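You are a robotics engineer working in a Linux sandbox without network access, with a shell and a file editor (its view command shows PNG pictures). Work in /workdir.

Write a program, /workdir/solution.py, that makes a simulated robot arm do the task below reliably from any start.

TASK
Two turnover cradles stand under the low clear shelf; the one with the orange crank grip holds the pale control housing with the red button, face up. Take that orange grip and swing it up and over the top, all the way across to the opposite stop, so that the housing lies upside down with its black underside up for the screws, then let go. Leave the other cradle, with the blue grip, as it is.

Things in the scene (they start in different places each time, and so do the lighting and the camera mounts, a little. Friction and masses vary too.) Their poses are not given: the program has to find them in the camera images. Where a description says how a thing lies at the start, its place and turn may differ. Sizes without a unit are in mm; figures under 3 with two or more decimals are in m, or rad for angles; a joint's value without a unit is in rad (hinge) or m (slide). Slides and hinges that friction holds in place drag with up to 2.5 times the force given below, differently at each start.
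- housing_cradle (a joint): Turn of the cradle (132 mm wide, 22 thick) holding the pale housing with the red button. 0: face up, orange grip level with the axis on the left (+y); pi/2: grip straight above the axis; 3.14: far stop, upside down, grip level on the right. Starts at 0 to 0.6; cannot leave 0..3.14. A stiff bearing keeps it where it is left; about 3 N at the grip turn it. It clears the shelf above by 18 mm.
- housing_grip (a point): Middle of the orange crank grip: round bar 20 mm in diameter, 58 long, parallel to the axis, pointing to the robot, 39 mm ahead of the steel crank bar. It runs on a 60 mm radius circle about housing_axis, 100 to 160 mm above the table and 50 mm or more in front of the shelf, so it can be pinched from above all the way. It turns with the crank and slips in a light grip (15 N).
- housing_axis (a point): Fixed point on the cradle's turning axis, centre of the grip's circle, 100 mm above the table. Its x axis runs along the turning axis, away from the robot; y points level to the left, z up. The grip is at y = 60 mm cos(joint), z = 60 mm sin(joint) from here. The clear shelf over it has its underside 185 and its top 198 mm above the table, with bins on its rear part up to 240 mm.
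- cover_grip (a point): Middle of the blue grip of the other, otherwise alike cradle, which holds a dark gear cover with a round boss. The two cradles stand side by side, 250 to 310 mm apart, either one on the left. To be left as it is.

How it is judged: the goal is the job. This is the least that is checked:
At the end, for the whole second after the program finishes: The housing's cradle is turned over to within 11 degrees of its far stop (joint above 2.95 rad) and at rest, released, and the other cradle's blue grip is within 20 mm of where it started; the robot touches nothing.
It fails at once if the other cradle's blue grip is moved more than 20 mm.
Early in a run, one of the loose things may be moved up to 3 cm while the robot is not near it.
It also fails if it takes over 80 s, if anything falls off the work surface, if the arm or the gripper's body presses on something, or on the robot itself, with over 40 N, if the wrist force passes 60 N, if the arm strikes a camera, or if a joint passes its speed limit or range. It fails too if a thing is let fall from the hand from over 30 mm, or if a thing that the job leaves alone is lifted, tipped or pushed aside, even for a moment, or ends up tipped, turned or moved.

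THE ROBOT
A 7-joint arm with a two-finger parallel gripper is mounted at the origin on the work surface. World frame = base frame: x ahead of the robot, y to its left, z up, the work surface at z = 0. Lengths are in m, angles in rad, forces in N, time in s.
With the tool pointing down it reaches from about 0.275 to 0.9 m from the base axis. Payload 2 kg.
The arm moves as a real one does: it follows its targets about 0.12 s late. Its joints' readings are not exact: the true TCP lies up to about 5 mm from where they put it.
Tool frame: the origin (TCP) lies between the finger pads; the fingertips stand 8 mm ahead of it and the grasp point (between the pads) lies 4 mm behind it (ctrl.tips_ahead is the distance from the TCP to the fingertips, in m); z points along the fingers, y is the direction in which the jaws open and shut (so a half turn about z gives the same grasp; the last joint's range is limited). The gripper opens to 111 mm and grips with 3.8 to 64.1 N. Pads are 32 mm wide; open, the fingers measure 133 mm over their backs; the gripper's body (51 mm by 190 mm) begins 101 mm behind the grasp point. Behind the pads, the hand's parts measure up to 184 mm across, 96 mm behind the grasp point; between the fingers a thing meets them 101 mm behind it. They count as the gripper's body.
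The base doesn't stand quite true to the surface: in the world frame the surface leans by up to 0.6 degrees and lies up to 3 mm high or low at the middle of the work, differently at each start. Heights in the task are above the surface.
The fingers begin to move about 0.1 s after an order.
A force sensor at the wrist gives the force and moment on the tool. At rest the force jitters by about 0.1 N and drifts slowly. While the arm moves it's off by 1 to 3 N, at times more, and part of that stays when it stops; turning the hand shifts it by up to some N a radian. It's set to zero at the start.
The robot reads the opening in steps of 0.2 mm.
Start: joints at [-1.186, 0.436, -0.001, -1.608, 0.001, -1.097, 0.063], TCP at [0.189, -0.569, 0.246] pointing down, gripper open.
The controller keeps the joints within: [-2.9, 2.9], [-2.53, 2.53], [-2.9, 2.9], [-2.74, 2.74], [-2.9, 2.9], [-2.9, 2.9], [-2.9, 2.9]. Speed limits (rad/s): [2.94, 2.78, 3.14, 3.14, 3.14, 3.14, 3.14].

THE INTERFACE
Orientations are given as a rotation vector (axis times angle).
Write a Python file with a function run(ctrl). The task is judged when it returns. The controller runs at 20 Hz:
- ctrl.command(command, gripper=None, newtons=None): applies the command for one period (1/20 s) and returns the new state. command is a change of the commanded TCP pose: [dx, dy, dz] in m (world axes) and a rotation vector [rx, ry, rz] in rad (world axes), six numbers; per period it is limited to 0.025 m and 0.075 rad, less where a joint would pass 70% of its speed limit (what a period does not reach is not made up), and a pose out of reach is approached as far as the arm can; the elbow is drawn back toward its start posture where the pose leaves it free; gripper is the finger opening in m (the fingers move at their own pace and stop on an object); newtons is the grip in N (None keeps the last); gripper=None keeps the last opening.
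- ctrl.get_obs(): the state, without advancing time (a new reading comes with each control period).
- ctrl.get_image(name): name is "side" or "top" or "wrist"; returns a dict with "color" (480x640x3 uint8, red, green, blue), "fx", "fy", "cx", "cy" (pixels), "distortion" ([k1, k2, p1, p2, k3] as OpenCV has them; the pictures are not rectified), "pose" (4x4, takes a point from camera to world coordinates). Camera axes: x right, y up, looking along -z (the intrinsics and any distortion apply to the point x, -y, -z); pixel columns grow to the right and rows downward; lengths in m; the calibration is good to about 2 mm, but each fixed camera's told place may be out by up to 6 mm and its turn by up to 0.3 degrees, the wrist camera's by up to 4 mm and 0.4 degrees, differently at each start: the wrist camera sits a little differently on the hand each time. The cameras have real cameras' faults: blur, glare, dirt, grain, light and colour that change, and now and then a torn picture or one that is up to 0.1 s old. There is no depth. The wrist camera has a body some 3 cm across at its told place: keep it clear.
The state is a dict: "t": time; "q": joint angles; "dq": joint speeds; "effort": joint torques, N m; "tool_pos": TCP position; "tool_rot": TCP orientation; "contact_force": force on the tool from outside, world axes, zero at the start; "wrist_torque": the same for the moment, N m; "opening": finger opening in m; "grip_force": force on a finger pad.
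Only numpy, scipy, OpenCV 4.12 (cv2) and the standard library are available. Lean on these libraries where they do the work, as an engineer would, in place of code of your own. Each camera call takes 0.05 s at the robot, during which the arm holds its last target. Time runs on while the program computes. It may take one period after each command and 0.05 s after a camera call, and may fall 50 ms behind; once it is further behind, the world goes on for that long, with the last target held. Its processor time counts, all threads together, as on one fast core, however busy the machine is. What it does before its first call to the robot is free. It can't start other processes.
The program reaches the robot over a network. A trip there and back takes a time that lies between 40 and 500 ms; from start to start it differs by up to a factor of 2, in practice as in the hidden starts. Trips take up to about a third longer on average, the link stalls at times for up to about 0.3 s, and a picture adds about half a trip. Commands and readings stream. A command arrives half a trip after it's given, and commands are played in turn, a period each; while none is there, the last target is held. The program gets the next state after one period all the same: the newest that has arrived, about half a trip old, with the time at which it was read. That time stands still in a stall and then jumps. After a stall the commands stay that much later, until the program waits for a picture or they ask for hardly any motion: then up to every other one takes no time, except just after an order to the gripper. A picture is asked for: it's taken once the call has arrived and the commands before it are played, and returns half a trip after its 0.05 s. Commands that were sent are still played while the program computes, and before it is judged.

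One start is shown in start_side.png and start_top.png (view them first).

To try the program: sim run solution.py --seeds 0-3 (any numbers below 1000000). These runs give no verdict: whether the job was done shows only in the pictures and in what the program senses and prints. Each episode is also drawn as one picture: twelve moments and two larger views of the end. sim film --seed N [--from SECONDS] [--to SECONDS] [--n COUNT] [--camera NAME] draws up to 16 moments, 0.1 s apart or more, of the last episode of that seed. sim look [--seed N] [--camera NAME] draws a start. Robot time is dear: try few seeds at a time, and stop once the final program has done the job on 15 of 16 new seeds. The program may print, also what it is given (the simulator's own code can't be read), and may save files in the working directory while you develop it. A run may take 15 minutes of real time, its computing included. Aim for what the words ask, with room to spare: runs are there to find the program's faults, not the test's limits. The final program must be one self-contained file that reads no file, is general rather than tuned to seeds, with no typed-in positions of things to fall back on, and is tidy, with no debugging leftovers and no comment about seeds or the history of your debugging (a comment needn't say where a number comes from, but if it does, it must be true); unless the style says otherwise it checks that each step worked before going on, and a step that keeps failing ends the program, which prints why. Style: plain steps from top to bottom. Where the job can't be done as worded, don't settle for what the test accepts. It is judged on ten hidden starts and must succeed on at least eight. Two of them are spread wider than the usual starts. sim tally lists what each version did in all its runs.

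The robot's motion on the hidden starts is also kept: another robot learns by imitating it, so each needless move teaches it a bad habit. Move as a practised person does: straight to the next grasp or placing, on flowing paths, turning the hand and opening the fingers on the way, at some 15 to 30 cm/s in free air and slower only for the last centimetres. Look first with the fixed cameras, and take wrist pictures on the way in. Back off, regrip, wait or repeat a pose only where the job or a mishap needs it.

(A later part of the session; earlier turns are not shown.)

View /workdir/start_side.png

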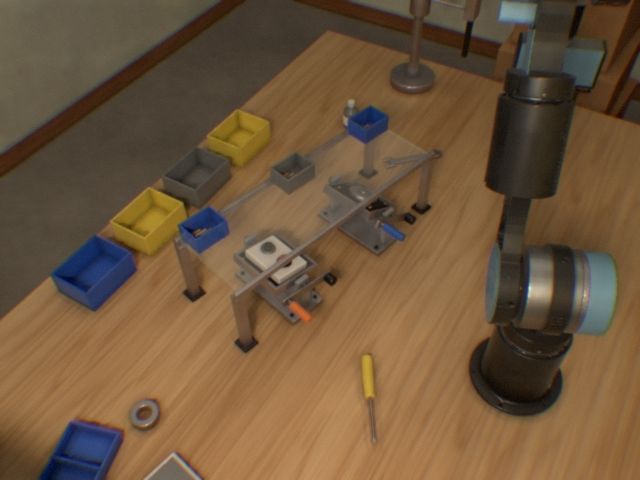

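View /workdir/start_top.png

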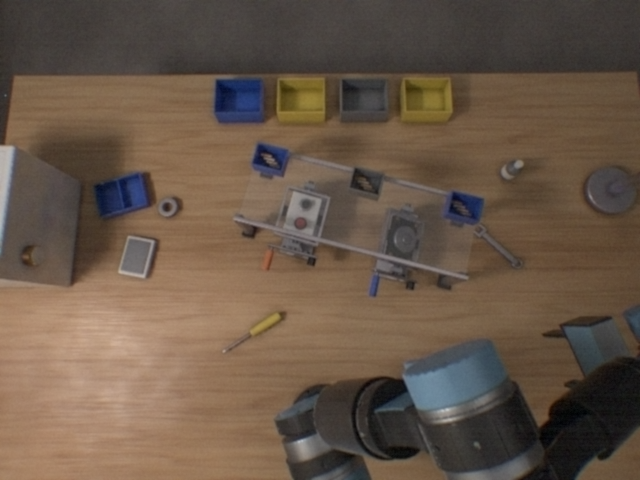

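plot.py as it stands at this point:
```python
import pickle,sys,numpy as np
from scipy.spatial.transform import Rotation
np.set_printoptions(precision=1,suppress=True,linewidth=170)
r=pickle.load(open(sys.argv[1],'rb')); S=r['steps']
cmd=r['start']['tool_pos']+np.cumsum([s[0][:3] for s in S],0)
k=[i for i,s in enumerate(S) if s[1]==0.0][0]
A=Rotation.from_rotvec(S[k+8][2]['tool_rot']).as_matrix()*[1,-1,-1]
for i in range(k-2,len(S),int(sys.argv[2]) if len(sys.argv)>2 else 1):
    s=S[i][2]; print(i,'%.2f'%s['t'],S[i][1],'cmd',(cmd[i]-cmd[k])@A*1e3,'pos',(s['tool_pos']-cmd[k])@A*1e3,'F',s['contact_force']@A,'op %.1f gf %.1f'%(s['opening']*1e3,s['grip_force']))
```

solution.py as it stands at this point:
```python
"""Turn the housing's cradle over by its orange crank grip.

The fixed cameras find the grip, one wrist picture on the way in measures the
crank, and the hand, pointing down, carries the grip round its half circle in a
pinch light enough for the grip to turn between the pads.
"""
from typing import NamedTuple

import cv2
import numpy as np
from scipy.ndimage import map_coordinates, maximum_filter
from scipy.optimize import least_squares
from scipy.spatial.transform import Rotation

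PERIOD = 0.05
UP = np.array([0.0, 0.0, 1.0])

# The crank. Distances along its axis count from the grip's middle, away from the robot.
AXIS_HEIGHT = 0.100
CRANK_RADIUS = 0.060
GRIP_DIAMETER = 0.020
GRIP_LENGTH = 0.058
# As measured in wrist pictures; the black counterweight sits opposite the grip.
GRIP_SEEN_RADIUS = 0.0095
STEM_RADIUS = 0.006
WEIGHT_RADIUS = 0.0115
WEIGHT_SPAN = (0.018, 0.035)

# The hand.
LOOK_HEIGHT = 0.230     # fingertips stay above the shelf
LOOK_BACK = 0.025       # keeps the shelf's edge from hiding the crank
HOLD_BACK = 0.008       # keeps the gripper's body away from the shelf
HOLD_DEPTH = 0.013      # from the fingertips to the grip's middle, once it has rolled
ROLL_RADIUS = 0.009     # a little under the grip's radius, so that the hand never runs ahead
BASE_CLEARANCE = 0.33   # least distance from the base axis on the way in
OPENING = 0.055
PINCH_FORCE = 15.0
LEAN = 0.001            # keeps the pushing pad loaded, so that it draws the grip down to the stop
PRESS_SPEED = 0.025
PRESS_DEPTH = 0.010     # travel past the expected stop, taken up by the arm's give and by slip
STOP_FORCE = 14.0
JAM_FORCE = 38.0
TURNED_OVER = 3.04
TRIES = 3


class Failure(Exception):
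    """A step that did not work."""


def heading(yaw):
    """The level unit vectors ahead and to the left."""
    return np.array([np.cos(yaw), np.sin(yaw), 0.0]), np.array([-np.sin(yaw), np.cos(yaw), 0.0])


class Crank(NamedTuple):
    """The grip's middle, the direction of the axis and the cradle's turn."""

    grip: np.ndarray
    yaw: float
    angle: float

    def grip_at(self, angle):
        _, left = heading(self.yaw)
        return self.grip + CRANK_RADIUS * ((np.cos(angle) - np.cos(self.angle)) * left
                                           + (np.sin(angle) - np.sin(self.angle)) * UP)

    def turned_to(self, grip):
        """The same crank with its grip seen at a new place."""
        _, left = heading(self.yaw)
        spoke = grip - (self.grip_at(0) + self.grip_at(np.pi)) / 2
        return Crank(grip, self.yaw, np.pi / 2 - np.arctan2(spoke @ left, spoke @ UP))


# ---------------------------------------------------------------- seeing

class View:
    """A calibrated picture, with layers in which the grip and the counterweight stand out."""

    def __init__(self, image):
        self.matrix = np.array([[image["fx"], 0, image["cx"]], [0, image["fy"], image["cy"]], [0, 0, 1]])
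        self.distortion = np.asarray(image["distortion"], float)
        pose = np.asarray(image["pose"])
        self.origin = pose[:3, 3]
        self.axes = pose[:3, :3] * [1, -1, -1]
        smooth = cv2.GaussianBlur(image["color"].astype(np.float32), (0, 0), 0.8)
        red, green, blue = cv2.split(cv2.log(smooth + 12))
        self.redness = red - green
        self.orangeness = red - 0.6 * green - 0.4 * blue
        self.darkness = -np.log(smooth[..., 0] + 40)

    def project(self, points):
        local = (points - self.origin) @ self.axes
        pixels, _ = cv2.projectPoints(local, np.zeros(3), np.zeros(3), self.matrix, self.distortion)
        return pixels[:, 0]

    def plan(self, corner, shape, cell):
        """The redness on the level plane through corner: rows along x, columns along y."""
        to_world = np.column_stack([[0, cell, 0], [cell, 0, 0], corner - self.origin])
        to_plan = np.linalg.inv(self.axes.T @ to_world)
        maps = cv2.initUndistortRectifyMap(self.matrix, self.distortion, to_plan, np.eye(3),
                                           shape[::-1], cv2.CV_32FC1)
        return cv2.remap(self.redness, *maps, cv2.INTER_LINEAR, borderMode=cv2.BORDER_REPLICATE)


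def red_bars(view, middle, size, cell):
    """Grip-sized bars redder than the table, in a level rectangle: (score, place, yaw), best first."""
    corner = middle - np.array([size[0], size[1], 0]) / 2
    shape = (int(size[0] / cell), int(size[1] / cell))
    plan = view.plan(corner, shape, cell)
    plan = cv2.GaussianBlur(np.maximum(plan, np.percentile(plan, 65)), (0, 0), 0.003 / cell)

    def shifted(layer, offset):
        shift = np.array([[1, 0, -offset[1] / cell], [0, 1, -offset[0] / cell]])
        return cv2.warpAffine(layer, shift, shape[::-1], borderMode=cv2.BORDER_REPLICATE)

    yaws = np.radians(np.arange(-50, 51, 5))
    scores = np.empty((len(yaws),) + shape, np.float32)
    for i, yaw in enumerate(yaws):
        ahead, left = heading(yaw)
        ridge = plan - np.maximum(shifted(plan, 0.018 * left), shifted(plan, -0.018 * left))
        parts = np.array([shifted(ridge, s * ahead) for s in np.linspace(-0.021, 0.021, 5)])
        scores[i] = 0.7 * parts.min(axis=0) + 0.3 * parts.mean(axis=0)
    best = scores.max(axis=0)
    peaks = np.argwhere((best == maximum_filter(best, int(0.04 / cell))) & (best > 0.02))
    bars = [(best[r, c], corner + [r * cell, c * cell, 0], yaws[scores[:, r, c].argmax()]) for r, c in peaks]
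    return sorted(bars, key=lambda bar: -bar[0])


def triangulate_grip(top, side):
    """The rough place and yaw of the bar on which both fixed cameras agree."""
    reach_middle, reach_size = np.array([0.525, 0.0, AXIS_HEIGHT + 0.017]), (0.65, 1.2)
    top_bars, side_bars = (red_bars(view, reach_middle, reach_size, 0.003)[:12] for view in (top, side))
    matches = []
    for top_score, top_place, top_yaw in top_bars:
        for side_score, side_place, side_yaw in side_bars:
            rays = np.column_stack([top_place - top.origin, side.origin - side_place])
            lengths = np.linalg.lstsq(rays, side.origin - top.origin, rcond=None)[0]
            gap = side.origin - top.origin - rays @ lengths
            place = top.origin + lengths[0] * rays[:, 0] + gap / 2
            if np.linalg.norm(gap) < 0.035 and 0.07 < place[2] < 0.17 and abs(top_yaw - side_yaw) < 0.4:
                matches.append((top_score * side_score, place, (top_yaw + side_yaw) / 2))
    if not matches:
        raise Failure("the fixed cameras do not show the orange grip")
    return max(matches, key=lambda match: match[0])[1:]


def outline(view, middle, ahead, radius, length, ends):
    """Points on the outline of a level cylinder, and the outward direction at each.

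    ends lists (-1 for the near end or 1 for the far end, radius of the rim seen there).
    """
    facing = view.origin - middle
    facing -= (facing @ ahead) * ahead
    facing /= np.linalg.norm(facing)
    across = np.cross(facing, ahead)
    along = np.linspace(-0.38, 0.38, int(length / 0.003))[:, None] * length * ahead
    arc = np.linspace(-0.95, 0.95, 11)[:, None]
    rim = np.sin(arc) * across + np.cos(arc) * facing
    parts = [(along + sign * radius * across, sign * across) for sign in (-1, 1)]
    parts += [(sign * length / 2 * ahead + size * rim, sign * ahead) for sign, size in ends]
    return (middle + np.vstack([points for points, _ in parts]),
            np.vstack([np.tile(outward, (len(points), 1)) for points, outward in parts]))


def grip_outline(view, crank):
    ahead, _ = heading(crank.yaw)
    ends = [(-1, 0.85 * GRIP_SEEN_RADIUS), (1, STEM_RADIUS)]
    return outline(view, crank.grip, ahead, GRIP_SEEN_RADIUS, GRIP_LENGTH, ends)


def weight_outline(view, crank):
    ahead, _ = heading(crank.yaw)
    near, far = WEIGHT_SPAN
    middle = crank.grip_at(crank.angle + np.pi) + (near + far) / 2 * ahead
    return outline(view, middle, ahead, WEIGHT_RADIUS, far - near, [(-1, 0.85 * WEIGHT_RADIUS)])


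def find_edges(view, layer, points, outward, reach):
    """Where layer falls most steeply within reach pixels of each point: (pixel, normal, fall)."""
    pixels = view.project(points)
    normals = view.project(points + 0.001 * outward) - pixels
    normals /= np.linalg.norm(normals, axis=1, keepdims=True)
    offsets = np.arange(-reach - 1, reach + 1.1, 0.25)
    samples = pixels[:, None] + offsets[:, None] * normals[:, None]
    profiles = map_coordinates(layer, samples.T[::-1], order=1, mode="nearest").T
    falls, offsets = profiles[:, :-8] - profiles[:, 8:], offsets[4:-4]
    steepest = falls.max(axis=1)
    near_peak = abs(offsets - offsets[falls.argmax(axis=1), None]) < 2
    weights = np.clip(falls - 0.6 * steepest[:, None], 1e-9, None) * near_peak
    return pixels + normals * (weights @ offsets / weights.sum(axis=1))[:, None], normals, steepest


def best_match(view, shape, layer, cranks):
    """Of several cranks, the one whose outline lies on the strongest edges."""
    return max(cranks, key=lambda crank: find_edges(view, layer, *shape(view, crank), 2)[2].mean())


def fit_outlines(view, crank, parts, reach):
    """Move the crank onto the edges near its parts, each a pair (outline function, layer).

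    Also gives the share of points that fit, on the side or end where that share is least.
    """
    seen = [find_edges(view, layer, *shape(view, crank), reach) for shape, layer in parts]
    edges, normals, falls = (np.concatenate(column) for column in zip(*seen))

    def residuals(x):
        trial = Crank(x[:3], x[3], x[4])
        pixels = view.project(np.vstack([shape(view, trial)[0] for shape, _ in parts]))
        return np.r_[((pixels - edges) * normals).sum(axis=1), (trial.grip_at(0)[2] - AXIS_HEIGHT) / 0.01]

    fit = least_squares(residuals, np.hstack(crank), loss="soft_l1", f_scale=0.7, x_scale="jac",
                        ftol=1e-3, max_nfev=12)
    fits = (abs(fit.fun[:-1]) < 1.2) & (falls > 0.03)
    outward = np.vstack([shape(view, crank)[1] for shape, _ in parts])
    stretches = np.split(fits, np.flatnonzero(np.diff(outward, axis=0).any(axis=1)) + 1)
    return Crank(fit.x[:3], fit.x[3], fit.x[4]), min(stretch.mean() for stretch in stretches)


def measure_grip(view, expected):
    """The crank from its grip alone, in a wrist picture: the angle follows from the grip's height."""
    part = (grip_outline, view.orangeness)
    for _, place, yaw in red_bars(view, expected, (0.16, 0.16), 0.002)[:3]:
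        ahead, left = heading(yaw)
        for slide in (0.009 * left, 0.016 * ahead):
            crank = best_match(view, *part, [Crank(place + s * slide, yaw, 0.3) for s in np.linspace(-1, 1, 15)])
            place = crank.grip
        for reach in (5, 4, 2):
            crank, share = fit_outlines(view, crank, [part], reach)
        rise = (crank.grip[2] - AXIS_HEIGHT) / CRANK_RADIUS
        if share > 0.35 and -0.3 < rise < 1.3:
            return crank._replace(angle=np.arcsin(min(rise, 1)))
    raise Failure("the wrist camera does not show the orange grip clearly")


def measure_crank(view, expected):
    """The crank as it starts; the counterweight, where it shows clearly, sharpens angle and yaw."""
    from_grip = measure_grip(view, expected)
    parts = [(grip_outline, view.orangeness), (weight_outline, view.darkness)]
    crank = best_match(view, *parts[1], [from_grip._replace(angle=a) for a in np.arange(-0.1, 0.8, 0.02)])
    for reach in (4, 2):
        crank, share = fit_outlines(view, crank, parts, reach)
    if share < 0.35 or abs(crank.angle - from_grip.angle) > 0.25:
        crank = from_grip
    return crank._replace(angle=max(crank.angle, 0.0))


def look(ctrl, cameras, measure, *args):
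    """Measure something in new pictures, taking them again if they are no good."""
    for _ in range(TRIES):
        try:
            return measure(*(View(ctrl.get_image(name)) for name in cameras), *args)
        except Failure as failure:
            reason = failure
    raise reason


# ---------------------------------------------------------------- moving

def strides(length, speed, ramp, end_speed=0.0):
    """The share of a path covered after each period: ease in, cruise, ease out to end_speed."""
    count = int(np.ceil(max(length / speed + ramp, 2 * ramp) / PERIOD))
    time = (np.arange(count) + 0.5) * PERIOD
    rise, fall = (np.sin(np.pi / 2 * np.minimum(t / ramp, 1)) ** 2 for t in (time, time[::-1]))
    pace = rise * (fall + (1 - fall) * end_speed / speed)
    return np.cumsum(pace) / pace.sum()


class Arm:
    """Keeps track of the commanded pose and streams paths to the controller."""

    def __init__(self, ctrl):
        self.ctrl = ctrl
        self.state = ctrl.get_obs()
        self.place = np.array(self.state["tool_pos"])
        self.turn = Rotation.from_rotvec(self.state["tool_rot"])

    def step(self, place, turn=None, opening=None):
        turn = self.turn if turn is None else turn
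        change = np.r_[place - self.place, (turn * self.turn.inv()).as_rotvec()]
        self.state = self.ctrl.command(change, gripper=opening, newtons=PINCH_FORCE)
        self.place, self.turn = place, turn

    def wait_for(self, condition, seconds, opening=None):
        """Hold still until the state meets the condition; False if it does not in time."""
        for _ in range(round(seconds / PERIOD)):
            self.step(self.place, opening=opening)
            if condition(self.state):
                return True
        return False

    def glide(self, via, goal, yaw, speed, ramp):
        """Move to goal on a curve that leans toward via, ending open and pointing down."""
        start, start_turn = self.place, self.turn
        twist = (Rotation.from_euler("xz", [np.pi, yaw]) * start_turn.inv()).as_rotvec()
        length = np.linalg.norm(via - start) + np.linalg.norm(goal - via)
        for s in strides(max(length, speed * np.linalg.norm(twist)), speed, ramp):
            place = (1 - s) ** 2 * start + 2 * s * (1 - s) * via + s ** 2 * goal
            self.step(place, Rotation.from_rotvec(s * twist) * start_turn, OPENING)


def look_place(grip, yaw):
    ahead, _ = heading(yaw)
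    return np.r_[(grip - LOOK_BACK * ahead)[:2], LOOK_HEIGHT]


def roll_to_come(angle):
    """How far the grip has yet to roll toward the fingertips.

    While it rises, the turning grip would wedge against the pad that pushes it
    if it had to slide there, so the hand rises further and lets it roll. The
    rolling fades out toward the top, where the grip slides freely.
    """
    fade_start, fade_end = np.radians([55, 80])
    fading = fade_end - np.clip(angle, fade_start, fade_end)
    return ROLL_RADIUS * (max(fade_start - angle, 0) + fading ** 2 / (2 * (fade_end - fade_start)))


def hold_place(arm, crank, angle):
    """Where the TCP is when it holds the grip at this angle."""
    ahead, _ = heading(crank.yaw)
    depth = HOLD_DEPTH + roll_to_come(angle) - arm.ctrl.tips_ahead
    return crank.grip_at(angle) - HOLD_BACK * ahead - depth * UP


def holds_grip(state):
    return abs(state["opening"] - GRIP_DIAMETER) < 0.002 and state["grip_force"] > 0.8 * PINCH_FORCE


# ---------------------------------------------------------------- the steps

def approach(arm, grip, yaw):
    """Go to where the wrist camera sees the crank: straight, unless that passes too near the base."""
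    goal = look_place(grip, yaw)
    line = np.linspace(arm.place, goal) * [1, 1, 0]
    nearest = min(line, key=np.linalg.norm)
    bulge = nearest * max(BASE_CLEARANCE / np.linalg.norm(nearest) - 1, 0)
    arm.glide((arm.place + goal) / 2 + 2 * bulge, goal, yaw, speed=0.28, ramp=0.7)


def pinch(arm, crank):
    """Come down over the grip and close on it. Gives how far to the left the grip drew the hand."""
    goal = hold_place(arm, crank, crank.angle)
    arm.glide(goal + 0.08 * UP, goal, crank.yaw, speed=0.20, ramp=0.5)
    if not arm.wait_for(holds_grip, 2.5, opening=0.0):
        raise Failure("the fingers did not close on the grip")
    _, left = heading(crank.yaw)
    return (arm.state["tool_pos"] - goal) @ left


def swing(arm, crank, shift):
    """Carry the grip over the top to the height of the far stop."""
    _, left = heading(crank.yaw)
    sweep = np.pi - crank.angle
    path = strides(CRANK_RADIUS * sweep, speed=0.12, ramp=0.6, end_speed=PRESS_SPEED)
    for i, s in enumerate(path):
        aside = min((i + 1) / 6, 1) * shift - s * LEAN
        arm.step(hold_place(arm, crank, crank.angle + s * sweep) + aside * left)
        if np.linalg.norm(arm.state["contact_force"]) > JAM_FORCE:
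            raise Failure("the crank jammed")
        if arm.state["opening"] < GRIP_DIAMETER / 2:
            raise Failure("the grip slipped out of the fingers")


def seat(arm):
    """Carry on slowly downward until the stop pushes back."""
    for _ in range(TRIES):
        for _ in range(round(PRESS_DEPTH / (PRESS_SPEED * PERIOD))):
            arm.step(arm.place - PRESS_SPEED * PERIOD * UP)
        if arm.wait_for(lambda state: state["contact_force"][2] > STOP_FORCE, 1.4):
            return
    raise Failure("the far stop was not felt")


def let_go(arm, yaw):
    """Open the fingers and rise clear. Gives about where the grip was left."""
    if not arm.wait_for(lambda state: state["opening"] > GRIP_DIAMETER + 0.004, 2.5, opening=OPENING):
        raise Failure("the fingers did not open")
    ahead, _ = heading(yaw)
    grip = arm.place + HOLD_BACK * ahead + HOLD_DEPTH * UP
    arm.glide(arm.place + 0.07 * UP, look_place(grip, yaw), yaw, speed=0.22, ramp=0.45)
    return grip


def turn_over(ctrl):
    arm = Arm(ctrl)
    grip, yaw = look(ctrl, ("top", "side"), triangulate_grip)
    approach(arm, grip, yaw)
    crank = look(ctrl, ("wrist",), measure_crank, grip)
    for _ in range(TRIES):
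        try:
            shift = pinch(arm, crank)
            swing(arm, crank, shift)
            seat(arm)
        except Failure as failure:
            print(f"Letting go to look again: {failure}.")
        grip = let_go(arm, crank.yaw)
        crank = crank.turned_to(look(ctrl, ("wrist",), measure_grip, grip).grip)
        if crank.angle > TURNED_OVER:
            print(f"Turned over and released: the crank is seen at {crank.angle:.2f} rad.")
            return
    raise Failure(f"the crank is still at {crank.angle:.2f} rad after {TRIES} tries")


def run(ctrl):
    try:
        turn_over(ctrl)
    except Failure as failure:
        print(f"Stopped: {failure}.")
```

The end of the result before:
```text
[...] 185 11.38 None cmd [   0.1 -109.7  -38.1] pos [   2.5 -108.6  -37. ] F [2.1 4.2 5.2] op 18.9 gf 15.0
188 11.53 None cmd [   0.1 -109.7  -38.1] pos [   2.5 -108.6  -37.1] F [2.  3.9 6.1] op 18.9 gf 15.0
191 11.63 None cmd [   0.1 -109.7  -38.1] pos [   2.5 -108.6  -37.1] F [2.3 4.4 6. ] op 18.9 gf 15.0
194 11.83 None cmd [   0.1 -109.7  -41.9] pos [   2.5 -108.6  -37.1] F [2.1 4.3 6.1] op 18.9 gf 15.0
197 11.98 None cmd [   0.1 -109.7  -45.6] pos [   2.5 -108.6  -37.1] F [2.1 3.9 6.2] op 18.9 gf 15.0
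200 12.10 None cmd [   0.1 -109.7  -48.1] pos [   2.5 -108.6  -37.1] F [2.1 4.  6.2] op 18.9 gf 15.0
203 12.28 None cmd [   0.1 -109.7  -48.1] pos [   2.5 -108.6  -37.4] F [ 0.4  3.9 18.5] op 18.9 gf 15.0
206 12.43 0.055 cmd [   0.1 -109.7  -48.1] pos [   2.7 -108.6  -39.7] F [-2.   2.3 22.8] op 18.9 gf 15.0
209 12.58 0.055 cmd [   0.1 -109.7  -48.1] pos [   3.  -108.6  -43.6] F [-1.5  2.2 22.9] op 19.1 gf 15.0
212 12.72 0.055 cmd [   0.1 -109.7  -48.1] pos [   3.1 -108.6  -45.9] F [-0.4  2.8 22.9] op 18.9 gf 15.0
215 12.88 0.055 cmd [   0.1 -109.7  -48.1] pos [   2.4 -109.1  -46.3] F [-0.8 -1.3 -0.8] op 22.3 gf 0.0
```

```bash
cd /workdir; for f in 6721400375 8832089070 1689648339; do echo $f; python3 plot.py data/run_*$f.pkl 2 | grep -v "op 5[0-9]"; done
```

```text
6721400375
87 6.86 0.0 cmd [0. 0. 0.] pos [-0.5 -0.3  0.2] F [0.  0.4 0.4] op 37.0 gf 0.0
89 6.94 0.0 cmd [0. 0. 0.] pos [-0.2 -0.1  0.6] F [-1.3  1.  -0.6] op 19.7 gf 13.3
91 7.07 None cmd [-0.  -0.1  0.3] pos [-0.2 -0.2  1. ] F [-0.7  1.1 -5.2] op 19.7 gf 15.0
93 7.17 None cmd [-0.  -0.6  2.2] pos [-0.2 -0.2  0.9] F [-2.1  2.9  1.2] op 19.7 gf 15.0
95 7.26 None cmd [-0.  -2.   6.8] pos [-0.2 -0.1  0.8] F [-2.8  3.3  2.1] op 19.7 gf 15.0
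97 7.36 None cmd [-0.  -4.9 14.5] pos [-0.2 -0.1  0.6] F [-2.9  4.1  3.2] op 19.7 gf 15.0
99 7.45 None cmd [ -0.  -10.2  24.1] pos [-0.2 -0.1  0.5] F [-3.3  4.3  4.2] op 19.7 gf 15.0
101 7.55 None cmd [ -0.  -17.7  34.1] pos [-0.2 -0.1  0.4] F [-3.3  4.6  4.3] op 19.7 gf 15.0
103 7.66 None cmd [ -0.  -26.9  42.7] pos [-0.2 -0.1  0.4] F [-2.9  4.9  3.1] op 19.7 gf 15.0
105 7.78 None cmd [  0.  -37.2  48.8] pos [-0.2 -0.2  0.9] F [-1.3  4.1 -3.5] op 19.7 gf 15.0
107 7.87 None cmd [  0.  -48.3  52.1] pos [-0.3 -0.6  2.4] F [ 0.   5.1 -5.1] op 19.7 gf 15.0
109 7.97 None cmd [  0.1 -59.7  53. ] pos [-0.3 -1.8  6.6] F [-1.   4.1 -4.8] op 19.7 gf 15.0
111 8.07 None cmd [  0.1 -71.1  51.7] pos [-0.3 -4.9 14.6] F [-1.4  3.5 -6.2] op 19.7 gf 15.0
113 8.17 None cmd [  0.2 -82.1  48.2] pos [ -0.3 -10.   24.1] F [-2.8  3.1 -7. ] op 19.7 gf 15.0
115 8.25 None cmd [  0.2 -92.2  42.8] pos [ -0.3 -16.5  33.1] F [-2.9  2.5 -6.4] op 19.7 gf 15.0
117 8.37 None cmd [   0.3 -101.1   35.6] pos [ -0.2 -27.4  43.6] F [-2.6  4.5 -5.3] op 19.9 gf 15.0
119 8.45 None cmd [   0.3 -108.4   26.8] pos [ -0.2 -35.4  48.9] F [-3.6  9.1  2.9] op 19.9 gf 15.0
121 8.57 None cmd [   0.4 -113.7   17.4] pos [  0.  -48.7  54.6] F [-5.   9.2  7.2] op 19.9 gf 15.0
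123 8.68 None cmd [   0.4 -116.9    8.8] pos [  0.5 -60.9  55.9] F [-3.9  7.6  6. ] op 19.9 gf 15.0
125 8.76 None cmd [   0.4 -118.3    2. ] pos [  0.9 -70.9  54.9] F [-3.   6.1  5.7] op 19.9 gf 15.0
127 8.86 None cmd [   0.5 -118.9   -2.6] pos [  1.2 -82.1  51.7] F [-1.3  6.2  5.2] op 19.9 gf 15.0
129 8.93 None cmd [   0.5 -119.    -5.6] pos [  1.4 -90.   48. ] F [-1.2  5.9  5.1] op 19.9 gf 15.0
131 9.05 None cmd [   0.5 -119.1   -8.1] pos [   1.6 -100.9   40.1] F [-0.4  6.1  4.5] op 19.9 gf 15.0
133 9.16 None cmd [   0.5 -119.1  -10.6] pos [   1.8 -109.2   30.8] F [0.7 6.1 4.7] op 19.9 gf 15.0
135 9.26 None cmd [   0.5 -119.1  -13.1] pos [   2.  -114.7   21.3] F [0.1 6.5 4.2] op 19.9 gf 15.0
137 9.30 None cmd [   0.5 -119.1  -15.6] pos [   2.1 -116.2   17.5] F [-0.5  7.9  4.9] op 19.9 gf 15.0
139 9.43 None cmd [   0.5 -119.1  -16.8] pos [   2.2 -118.4    7.4] F [ 0.  10.1  5.5] op 19.9 gf 15.0
141 9.57 0.055 cmd [   0.5 -119.1  -16.8] pos [   2.2 -118.6    0.5] F [-1.  17.4 23.9] op 19.9 gf 15.0
143 9.68 0.055 cmd [   0.5 -119.1  -16.8] pos [   2.3 -118.6   -1.9] F [-1.4 17.6 24.6] op 19.9 gf 15.0
145 9.76 0.055 cmd [   0.5 -119.1  -16.8] pos [   2.4 -118.6   -3.8] F [-1.8 17.6 24.2] op 19.9 gf 15.0
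147 9.84 0.055 cmd [   0.5 -119.1  -16.8] pos [   2.5 -118.6   -5.7] F [-1.4 17.7 24.4] op 19.9 gf 15.0
149 9.97 0.055 cmd [   0.5 -119.1  -16.8] pos [   2.6 -118.6   -8.9] F [-1.1 17.8 24.6] op 19.9 gf 15.0
151 10.07 0.055 cmd [   0.5 -119.1  -16.8] pos [   2.6 -118.6  -11.6] F [-1.4 18.2 23.9] op 19.9 gf 15.0
153 10.16 0.055 cmd [   0.5 -119.1  -16.8] pos [   2.7 -118.6  -12.9] F [-0.9 18.  23.9] op 19.9 gf 15.0
155 10.26 0.055 cmd [   0.5 -119.1  -16.8] pos [   3.4 -120.6  -13.3] F [-0.3  0.9  0.1] op 26.1 gf 0.0
157 10.37 0.055 cmd [   0.5 -119.1  -16.1] pos [   2.6 -123.2  -13.9] F [-0.3 -0.1  0.2] op 49.8 gf 0.0
8832089070
99 6.71 0.0 cmd [0. 0. 0.] pos [-0.5 -0.4  0.2] F [-0.   0.3 -0.3] op 37.0 gf 0.0
101 6.79 None cmd [0.  0.1 0. ] pos [-0.2  2.1  0.8] F [-2.7  1.3  3.2] op 19.9 gf 16.1
103 6.90 None cmd [-0.  -0.   0.8] pos [-0.2  1.9  1.3] F [-2.7  6.2 -3.4] op 19.7 gf 15.0
105 7.02 None cmd [-0.  -1.2  3.7] pos [-0.2  1.8  1.4] F [-3.1  6.1 -2.9] op 19.7 gf 15.0
107 7.11 None cmd [-0.  -4.3  9.3] pos [-0.2  1.8  1.4] F [-3.7  5.8 -1.3] op 19.7 gf 15.0
109 7.21 None cmd [-0.  -9.9 16.9] pos [-0.2  1.8  1.4] F [-3.7  5.6 -1.6] op 19.7 gf 15.0
111 7.29 None cmd [ -0.1 -17.9  25.3] pos [-0.2  1.8  1.5] F [-2.7  5.2 -4.4] op 19.7 gf 15.0
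113 7.42 None cmd [ -0.1 -27.8  32.2] pos [-0.2  1.2  2.6] F [-1.7  5.6 -4.2] op 19.7 gf 15.0
115 7.51 None cmd [ -0.1 -38.5  36.5] pos [-0.1 -0.4  5.6] F [-1.4  5.8 -4.5] op 19.7 gf 15.0
117 7.61 None cmd [ -0.1 -49.7  38.2] pos [-0.1 -4.2 11.9] F [ 0.3  4.9 -5.7] op 19.7 gf 15.0
119 7.67 None cmd [ -0.1 -61.1  37.7] pos [ 0.  -8.4 17.5] F [ 0.2  5.1 -5.1] op 19.7 gf 15.0
121 7.79 None cmd [ -0.2 -72.1  35.1] pos [  0.2 -18.6  27.7] F [-0.1  5.1 -5.1] op 19.7 gf 15.0
123 7.90 None cmd [ -0.2 -82.5  30.5] pos [  0.4 -29.6  35.1] F [-1.9  8.2  0.4] op 19.7 gf 15.0
125 7.97 None cmd [ -0.1 -91.8  24.1] pos [  0.5 -37.1  38.5] F [-5.4 11.2 10.2] op 19.7 gf 15.0
127 8.12 None cmd [ -0.1 -99.8  16. ] pos [  1.1 -52.9  40.9] F [-3.6  8.   8.3] op 19.7 gf 15.0
129 8.20 None cmd [  -0.1 -106.     6.8] pos [  1.4 -62.8  40. ] F [-2.4  6.4  6.4] op 19.7 gf 15.0
131 8.31 None cmd [  -0.1 -110.    -2.3] pos [  1.7 -75.   37. ] F [-2.   5.9  6.8] op 19.7 gf 15.0
133 8.42 None cmd [  -0.1 -112.2  -10. ] pos [  1.9 -86.   31.3] F [-1.5  5.4  5.1] op 19.7 gf 15.0
135 8.51 None cmd [  -0.1 -113.   -15.6] pos [  2.  -93.7  25.1] F [-1.6  5.5  5.9] op 19.7 gf 15.0
137 8.60 None cmd [  -0.1 -113.3  -19.3] pos [   2.1 -100.4   17.5] F [-1.5  5.7  5.9] op 19.7 gf 15.0
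139 8.71 None cmd [  -0.1 -113.4  -21.8] pos [   2.2 -106.6    7.3] F [-1.1  6.1  5.8] op 19.7 gf 15.0
141 8.82 None cmd [  -0.1 -113.4  -24.3] pos [   2.2 -110.2   -2.3] F [-0.6  7.   5.7] op 19.7 gf 15.0
143 8.91 None cmd [  -0.1 -113.4  -26.8] pos [   2.2 -111.3   -9. ] F [0.1 8.7 6.1] op 19.7 gf 15.0
145 8.99 None cmd [  -0.1 -113.4  -29.3] pos [   2.3 -111.5  -13.2] F [-2.7 13.5 26.3] op 19.9 gf 15.0
147 9.12 None cmd [  -0.  -113.4  -31.8] pos [   2.9 -111.5  -16.5] F [-5.  13.1 26.8] op 19.9 gf 15.0
149 9.20 0.055 cmd [  -0.  -113.4  -31.8] pos [   3.2 -111.5  -18.3] F [-4.5 13.3 27. ] op 19.9 gf 15.0
151 9.32 0.055 cmd [  -0.  -113.4  -31.8] pos [   3.6 -111.4  -21. ] F [-4.1 13.4 26.6] op 19.9 gf 15.0
153 9.40 0.055 cmd [  -0.  -113.4  -31.8] pos [   3.9 -111.4  -23. ] F [-3.6 13.1 26.9] op 19.7 gf 15.0
155 9.51 0.055 cmd [  -0.  -113.4  -31.8] pos [   4.2 -111.4  -25.7] F [-3.1 12.6 27. ] op 19.7 gf 15.0
157 9.60 0.055 cmd [  -0.  -113.4  -31.8] pos [   4.4 -111.3  -27.4] F [-2.3 13.2 27. ] op 19.7 gf 15.0
159 9.72 0.055 cmd [  -0.  -113.4  -31.8] pos [   1.8 -113.9  -29. ] F [-0.3 -0.  -0. ] op 37.8 gf 0.0
1689648339
111 7.77 0.0 cmd [0. 0. 0.] pos [-0.1 -0.3  0.4] F [1.2 0.4 0.4] op 28.3 gf 0.0
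113 7.88 None cmd [-0.   0.1  0. ] pos [0.1 0.3 0.8] F [ 1.2  2.2 -5.3] op 18.9 gf 15.0
115 7.95 None cmd [-0.   0.1  0.9] pos [0.1 0.3 0.8] F [-0.4  1.8 -1. ] op 18.9 gf 15.0
117 8.06 None cmd [-0.  -0.2  4.2] pos [0.1 0.3 0.7] F [-1.8  2.5  4.3] op 18.9 gf 15.0
119 8.15 None cmd [-0.1 -1.3 10.6] pos [0.1 0.3 0.5] F [-2.1  2.6  5.5] op 18.9 gf 15.0
121 8.26 None cmd [-0.1 -4.  20. ] pos [0.1 0.3 0.4] F [-2.2  2.9  6.1] op 18.9 gf 15.0
123 8.38 None cmd [-0.2 -8.9 30.9] pos [0.1 0.3 0.4] F [-1.6  2.4  4.2] op 18.9 gf 15.0
125 8.46 None cmd [ -0.2 -15.9  41.6] pos [0.1 0.3 0.6] F [ 0.8  2.  -4.3] op 18.9 gf 15.0
127 8.55 None cmd [ -0.3 -24.4  50.8] pos [0.  0.1 1.7] F [ 2.8  1.9 -7.7] op 18.9 gf 15.0
129 8.67 None cmd [ -0.3 -34.3  58. ] pos [ 0.  -0.7  7.3] F [ 4.   2.1 -9.2] op 19.1 gf 15.4
131 8.77 None cmd [ -0.4 -45.   62.5] pos [ 0.  -3.1 16.6] F [  5.2  -0.6 -11.6] op 19.3 gf 15.6
133 8.88 None cmd [ -0.4 -56.3  64.3] pos [ 0.1 -8.3 29.2] F [  6.5  -3.4 -12.8] op 19.7 gf 15.0
135 8.97 None cmd [ -0.5 -67.7  63.9] pos [  0.2 -15.4  40.5] F [  6.9  -5.3 -15.6] op 19.9 gf 15.0
137 9.04 None cmd [ -0.5 -78.8  61.4] pos [  0.3 -21.   47.1] F [  7.6  -5.3 -17.9] op 19.9 gf 15.0
139 9.16 None cmd [ -0.5 -89.2  56.9] pos [  0.4 -31.7  56.4] F [  7.5  -3.7 -20.4] op 19.9 gf 15.0
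141 9.28 None cmd [ -0.5 -98.7  50.5] pos [  0.5 -42.6  62.6] F [  5.6   4.2 -12.9] op 19.9 gf 15.0
143 9.36 None cmd [  -0.5 -106.7   42.4] pos [  0.6 -50.2  65.3] F [ 1.6 10.3  4.9] op 19.9 gf 15.0
145 9.47 None cmd [  -0.4 -113.    33.1] pos [  0.8 -62.4  66.9] F [ 0.6 10.5  7.7] op 19.9 gf 15.0
147 9.55 None cmd [  -0.4 -117.1   24. ] pos [  0.9 -71.2  66.3] F [-0.5  9.3  7.4] op 19.9 gf 15.0
149 9.67 None cmd [  -0.4 -119.2   16.2] pos [  1.2 -84.2  62.3] F [-0.4  7.1  6.8] op 19.9 gf 15.0
151 9.77 None cmd [  -0.3 -120.1   10.6] pos [  1.4 -94.1  56.2] F [1.  7.2 6.8] op 19.9 gf 15.0
153 9.88 None cmd [  -0.3 -120.4    6.9] pos [   1.6 -103.4   47.8] F [1.  7.3 6.4] op 19.9 gf 15.0
155 9.94 None cmd [  -0.3 -120.5    4.3] pos [   1.6 -108.1   41.8] F [1.5 7.3 6.6] op 19.9 gf 15.0
157 10.07 None cmd [  -0.3 -120.4    1.8] pos [   1.7 -114.4   30. ] F [1.1 7.8 6.9] op 19.9 gf 15.0
159 10.16 None cmd [  -0.3 -120.4   -0.7] pos [   1.8 -117.1   22.2] F [1.4 6.9 6.7] op 19.9 gf 15.0
161 10.24 None cmd [  -0.3 -120.4   -3.2] pos [   1.8 -118.5   16.6] F [2.1 6.1 7.2] op 19.9 gf 15.0
163 10.33 None cmd [  -0.3 -120.4   -5.7] pos [   1.8 -119.3   12.2] F [1.8 6.8 7.1] op 19.9 gf 15.0
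165 10.43 None cmd [  -0.3 -120.4   -5.7] pos [   1.8 -119.7    9. ] F [1.5 6.5 8. ] op 19.9 gf 15.0
167 10.57 None cmd [  -0.3 -120.4   -5.7] pos [   1.8 -120.     6. ] F [0.8 5.7 8.1] op 19.9 gf 15.0
169 10.68 None cmd [  -0.3 -120.4   -5.7] pos [   1.9 -120.1    3.4] F [0.8 5.  8.5] op 19.9 gf 15.0
171 10.73 None cmd [  -0.3 -120.4   -5.7] pos [   1.8 -120.2    1.9] F [0.9 4.7 8.3] op 19.9 gf 15.0
173 10.84 None cmd [  -0.3 -120.4   -5.7] pos [   1.8 -120.2   -0.8] F [0.8 4.7 8.3] op 19.9 gf 15.0
175 10.93 0.055 cmd [  -0.3 -120.4   -5.7] pos [   1.9 -120.2   -1.8] F [ 0.2  6.4 23.5] op 19.9 gf 15.0
177 11.02 0.055 cmd [  -0.3 -120.4   -5.7] pos [   1.9 -120.2   -1.8] F [ 0.8  6.  19.3] op 19.9 gf 15.0
179 11.02 0.055 cmd [  -0.3 -120.4   -5.7] pos [   1.9 -120.2   -1.8] F [ 0.8  6.  19.3] op 19.9 gf 15.0
181 11.23 0.055 cmd [  -0.3 -120.4   -5.7] pos [   1.9 -120.2   -1.7] F [ 0.5  5.8 18.3] op 19.9 gf 15.0
183 11.37 0.055 cmd [  -0.3 -120.4   -5.7] pos [   1.9 -120.2   -1.8] F [ 0.4  5.9 18.6] op 19.9 gf 15.0
185 11.43 0.055 cmd [  -0.3 -120.4   -5.7] pos [   1.9 -120.2   -1.8] F [-0.   5.9 18.9] op 19.9 gf 15.0
187 11.57 0.055 cmd [  -0.3 -120.4   -5.7] pos [   1.9 -120.2   -1.7] F [ 0.2  5.8 18.5] op 19.9 gf 15.0
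189 11.64 0.055 cmd [  -0.3 -120.4   -5.6] pos [   1.2 -120.9   -2.2] F [ 0.4 -0.5 -0.4] op 31.6 gf 0.0
```

```bash
cd /workdir; python3 - <<'E'
s=open('solution.py').read()
s=s.replace("PRESS_DEPTH = 0.010 ","PRESS_DEPTH = 0.012 ")
s=s.replace("LEAN = 0.001            # keeps the pushing pad loaded, so that it draws the grip down to the stop\n","")
s=s.replace("aside = min((i + 1) / 6, 1) * shift - s * LEAN","aside = min((i + 1) / 6, 1) * shift")
open('solution.py','w').write(s)
E
rm -f looks.txt; for s in $(seq 100 139); do echo $s $(sim look --seed $s --camera top | cut -d' ' -f2) $(sim look --seed $s --camera side| cut -d' ' -f2) >> looks.txt; done
cat > t11.py <<'E'
from solution import *
import pickle,glob
np.set_printoptions(precision=3,suppress=True,linewidth=170)
d=pickle.load(open(sorted(glob.glob('data/cap*'))[0],'rb'));T=[]
for l in open('looks.txt'):
    s,a,b=l.split()
    V=[View(dict(d[n],color=cv2.imread(f)[...,::-1])) for n,f in(('top',a),('side',b))]
    B=[red_bars(v,np.array([.525,0,.117]),(.65,1.2),.003) for v in V]
    k=int(np.argmin([np.linalg.norm(x[1]-B[0][0][1]) for x in B[1]]))
    print(s,'top',np.array([x[0] for x in B[0][:2]]),B[0][0][1][:2],round(np.degrees(B[0][0][2])),'side rank',k,'%.2f'%B[1][k][0],'d %.3f'%np.linalg.norm(B[1][k][1]-B[0][0][1]),round(np.degrees(B[1][k][2])))
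    for v,f,p in((V[0],a,B[0][0][1]),(V[1],b,B[1][k][1])):
        x,y=v.project(p[None])[0].astype(int);im=cv2.copyMakeBorder(cv2.imread(f),40,40,40,40,0);T.append(cv2.resize(im[y:y+80,x:x+80],None,fx=2,fy=2))
cv2.imwrite('m1.png',np.vstack([np.hstack(T[i:i+10]) for i in range(0,80,10)]))
E
python3 t11.py
```

View /workdir/m1.png

```text
100 top [0.155] [0.488 0.135] 15 side rank 0 0.27 d 0.015 15
101 top [0.144 0.028] [ 0.488 -0.087] -20 side rank 0 0.30 d 0.073 -20
102 top [0.094] [ 0.497 -0.099] 0 side rank 2 0.17 d 0.032 0
103 top [0.134] [0.578 0.141] -10 side rank 0 0.30 d 0.032 -15
104 top [0.168 0.03 ] [0.461 0.228] 10 side rank 15 0.02 d 0.030 20
105 top [0.124] [ 0.53  -0.066] 5 side rank 0 0.11 d 0.020 0
106 top [0.136 0.047] [0.539 0.174] -10 side rank 0 0.29 d 0.021 -15
107 top [0.135] [ 0.44  -0.069] 0 side rank 0 0.26 d 0.015 0
108 top [0.108 0.024] [ 0.458 -0.177] 5 side rank 0 0.16 d 0.023 0
109 top [0.131 0.028] [0.401 0.381] 0 side rank 0 0.30 d 0.024 0
110 top [0.088 0.025] [0.479 0.159] 0 side rank 0 0.30 d 0.020 0
111 top [0.157 0.047] [0.467 0.216] 0 side rank 0 0.36 d 0.019 0
112 top [0.123 0.027] [0.404 0.366] -5 side rank 0 0.30 d 0.009 -5
113 top [0.159] [ 0.437 -0.087] 0 side rank 0 0.29 d 0.019 0
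114 top [0.122 0.077] [0.476 0.189] 5 side rank 0 0.20 d 0.009 0
115 top [0.102] [0.473 0.   ] -10 side rank 0 0.14 d 0.035 -5
116 top [0.139] [0.548 0.009] 10 side rank 0 0.27 d 0.016 0
117 top [0.109 0.03 ] [ 0.416 -0.042] -15 side rank 0 0.22 d 0.039 -25
118 top [0.108 0.052] [0.506 0.096] 0 side rank 0 0.26 d 0.006 -5
119 top [0.157] [0.527 0.135] 0 side rank 0 0.33 d 0.000 -5
120 top [0.114 0.025] [0.53  0.111] -15 side rank 1 0.30 d 0.006 -15
121 top [0.138] [ 0.488 -0.054] 5 side rank 0 0.25 d 0.009 10
122 top [0.129] [0.488 0.12 ] 0 side rank 0 0.23 d 0.042 -5
123 top [0.058] [ 0.473 -0.093] 15 side rank 0 0.22 d 0.017 15
124 top [0.141 0.026] [0.524 0.252] 10 side rank 0 0.33 d 0.028 10
125 top [0.131] [ 0.5  -0.03] 0 side rank 0 0.25 d 0.011 -10
126 top [0.117 0.022] [0.542 0.291] 0 side rank 0 0.26 d 0.004 0
127 top [0.076 0.029] [0.476 0.198] 0 side rank 0 0.24 d 0.009 -10
128 top [0.143] [0.44  0.177] 0 side rank 0 0.27 d 0.026 -5
129 top [0.14  0.028] [ 0.482 -0.21 ] 0 side rank 0 0.26 d 0.032 -10
130 top [0.137 0.051] [0.485 0.207] 10 side rank 0 0.25 d 0.006 10
131 top [0.123] [0.47  0.159] 0 side rank 0 0.27 d 0.045 0
132 top [0.137 0.053] [0.41  0.198] 15 side rank 0 0.17 d 0.041 15
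133 top [0.143 0.046] [ 0.476 -0.174] 10 side rank 1 0.16 d 0.034 0
134 top [0.117] [0.401 0.192] 10 side rank 0 0.27 d 0.031 10
135 top [0.132 0.079] [0.491 0.054] 0 side rank 0 0.26 d 0.021 0
136 top [0.145] [ 0.461 -0.138] 10 side rank 0 0.24 d 0.025 0
137 top [0.12 0.02] [0.485 0.132] -15 side rank 0 0.22 d 0.035 -15
138 top [0.149 0.058] [ 0.434 -0.042] 0 side rank 0 0.15 d 0.012 0
139 top [0.117 0.024] [ 0.422 -0.105] -5 side rank 0 0.19 d 0.053 -15
```

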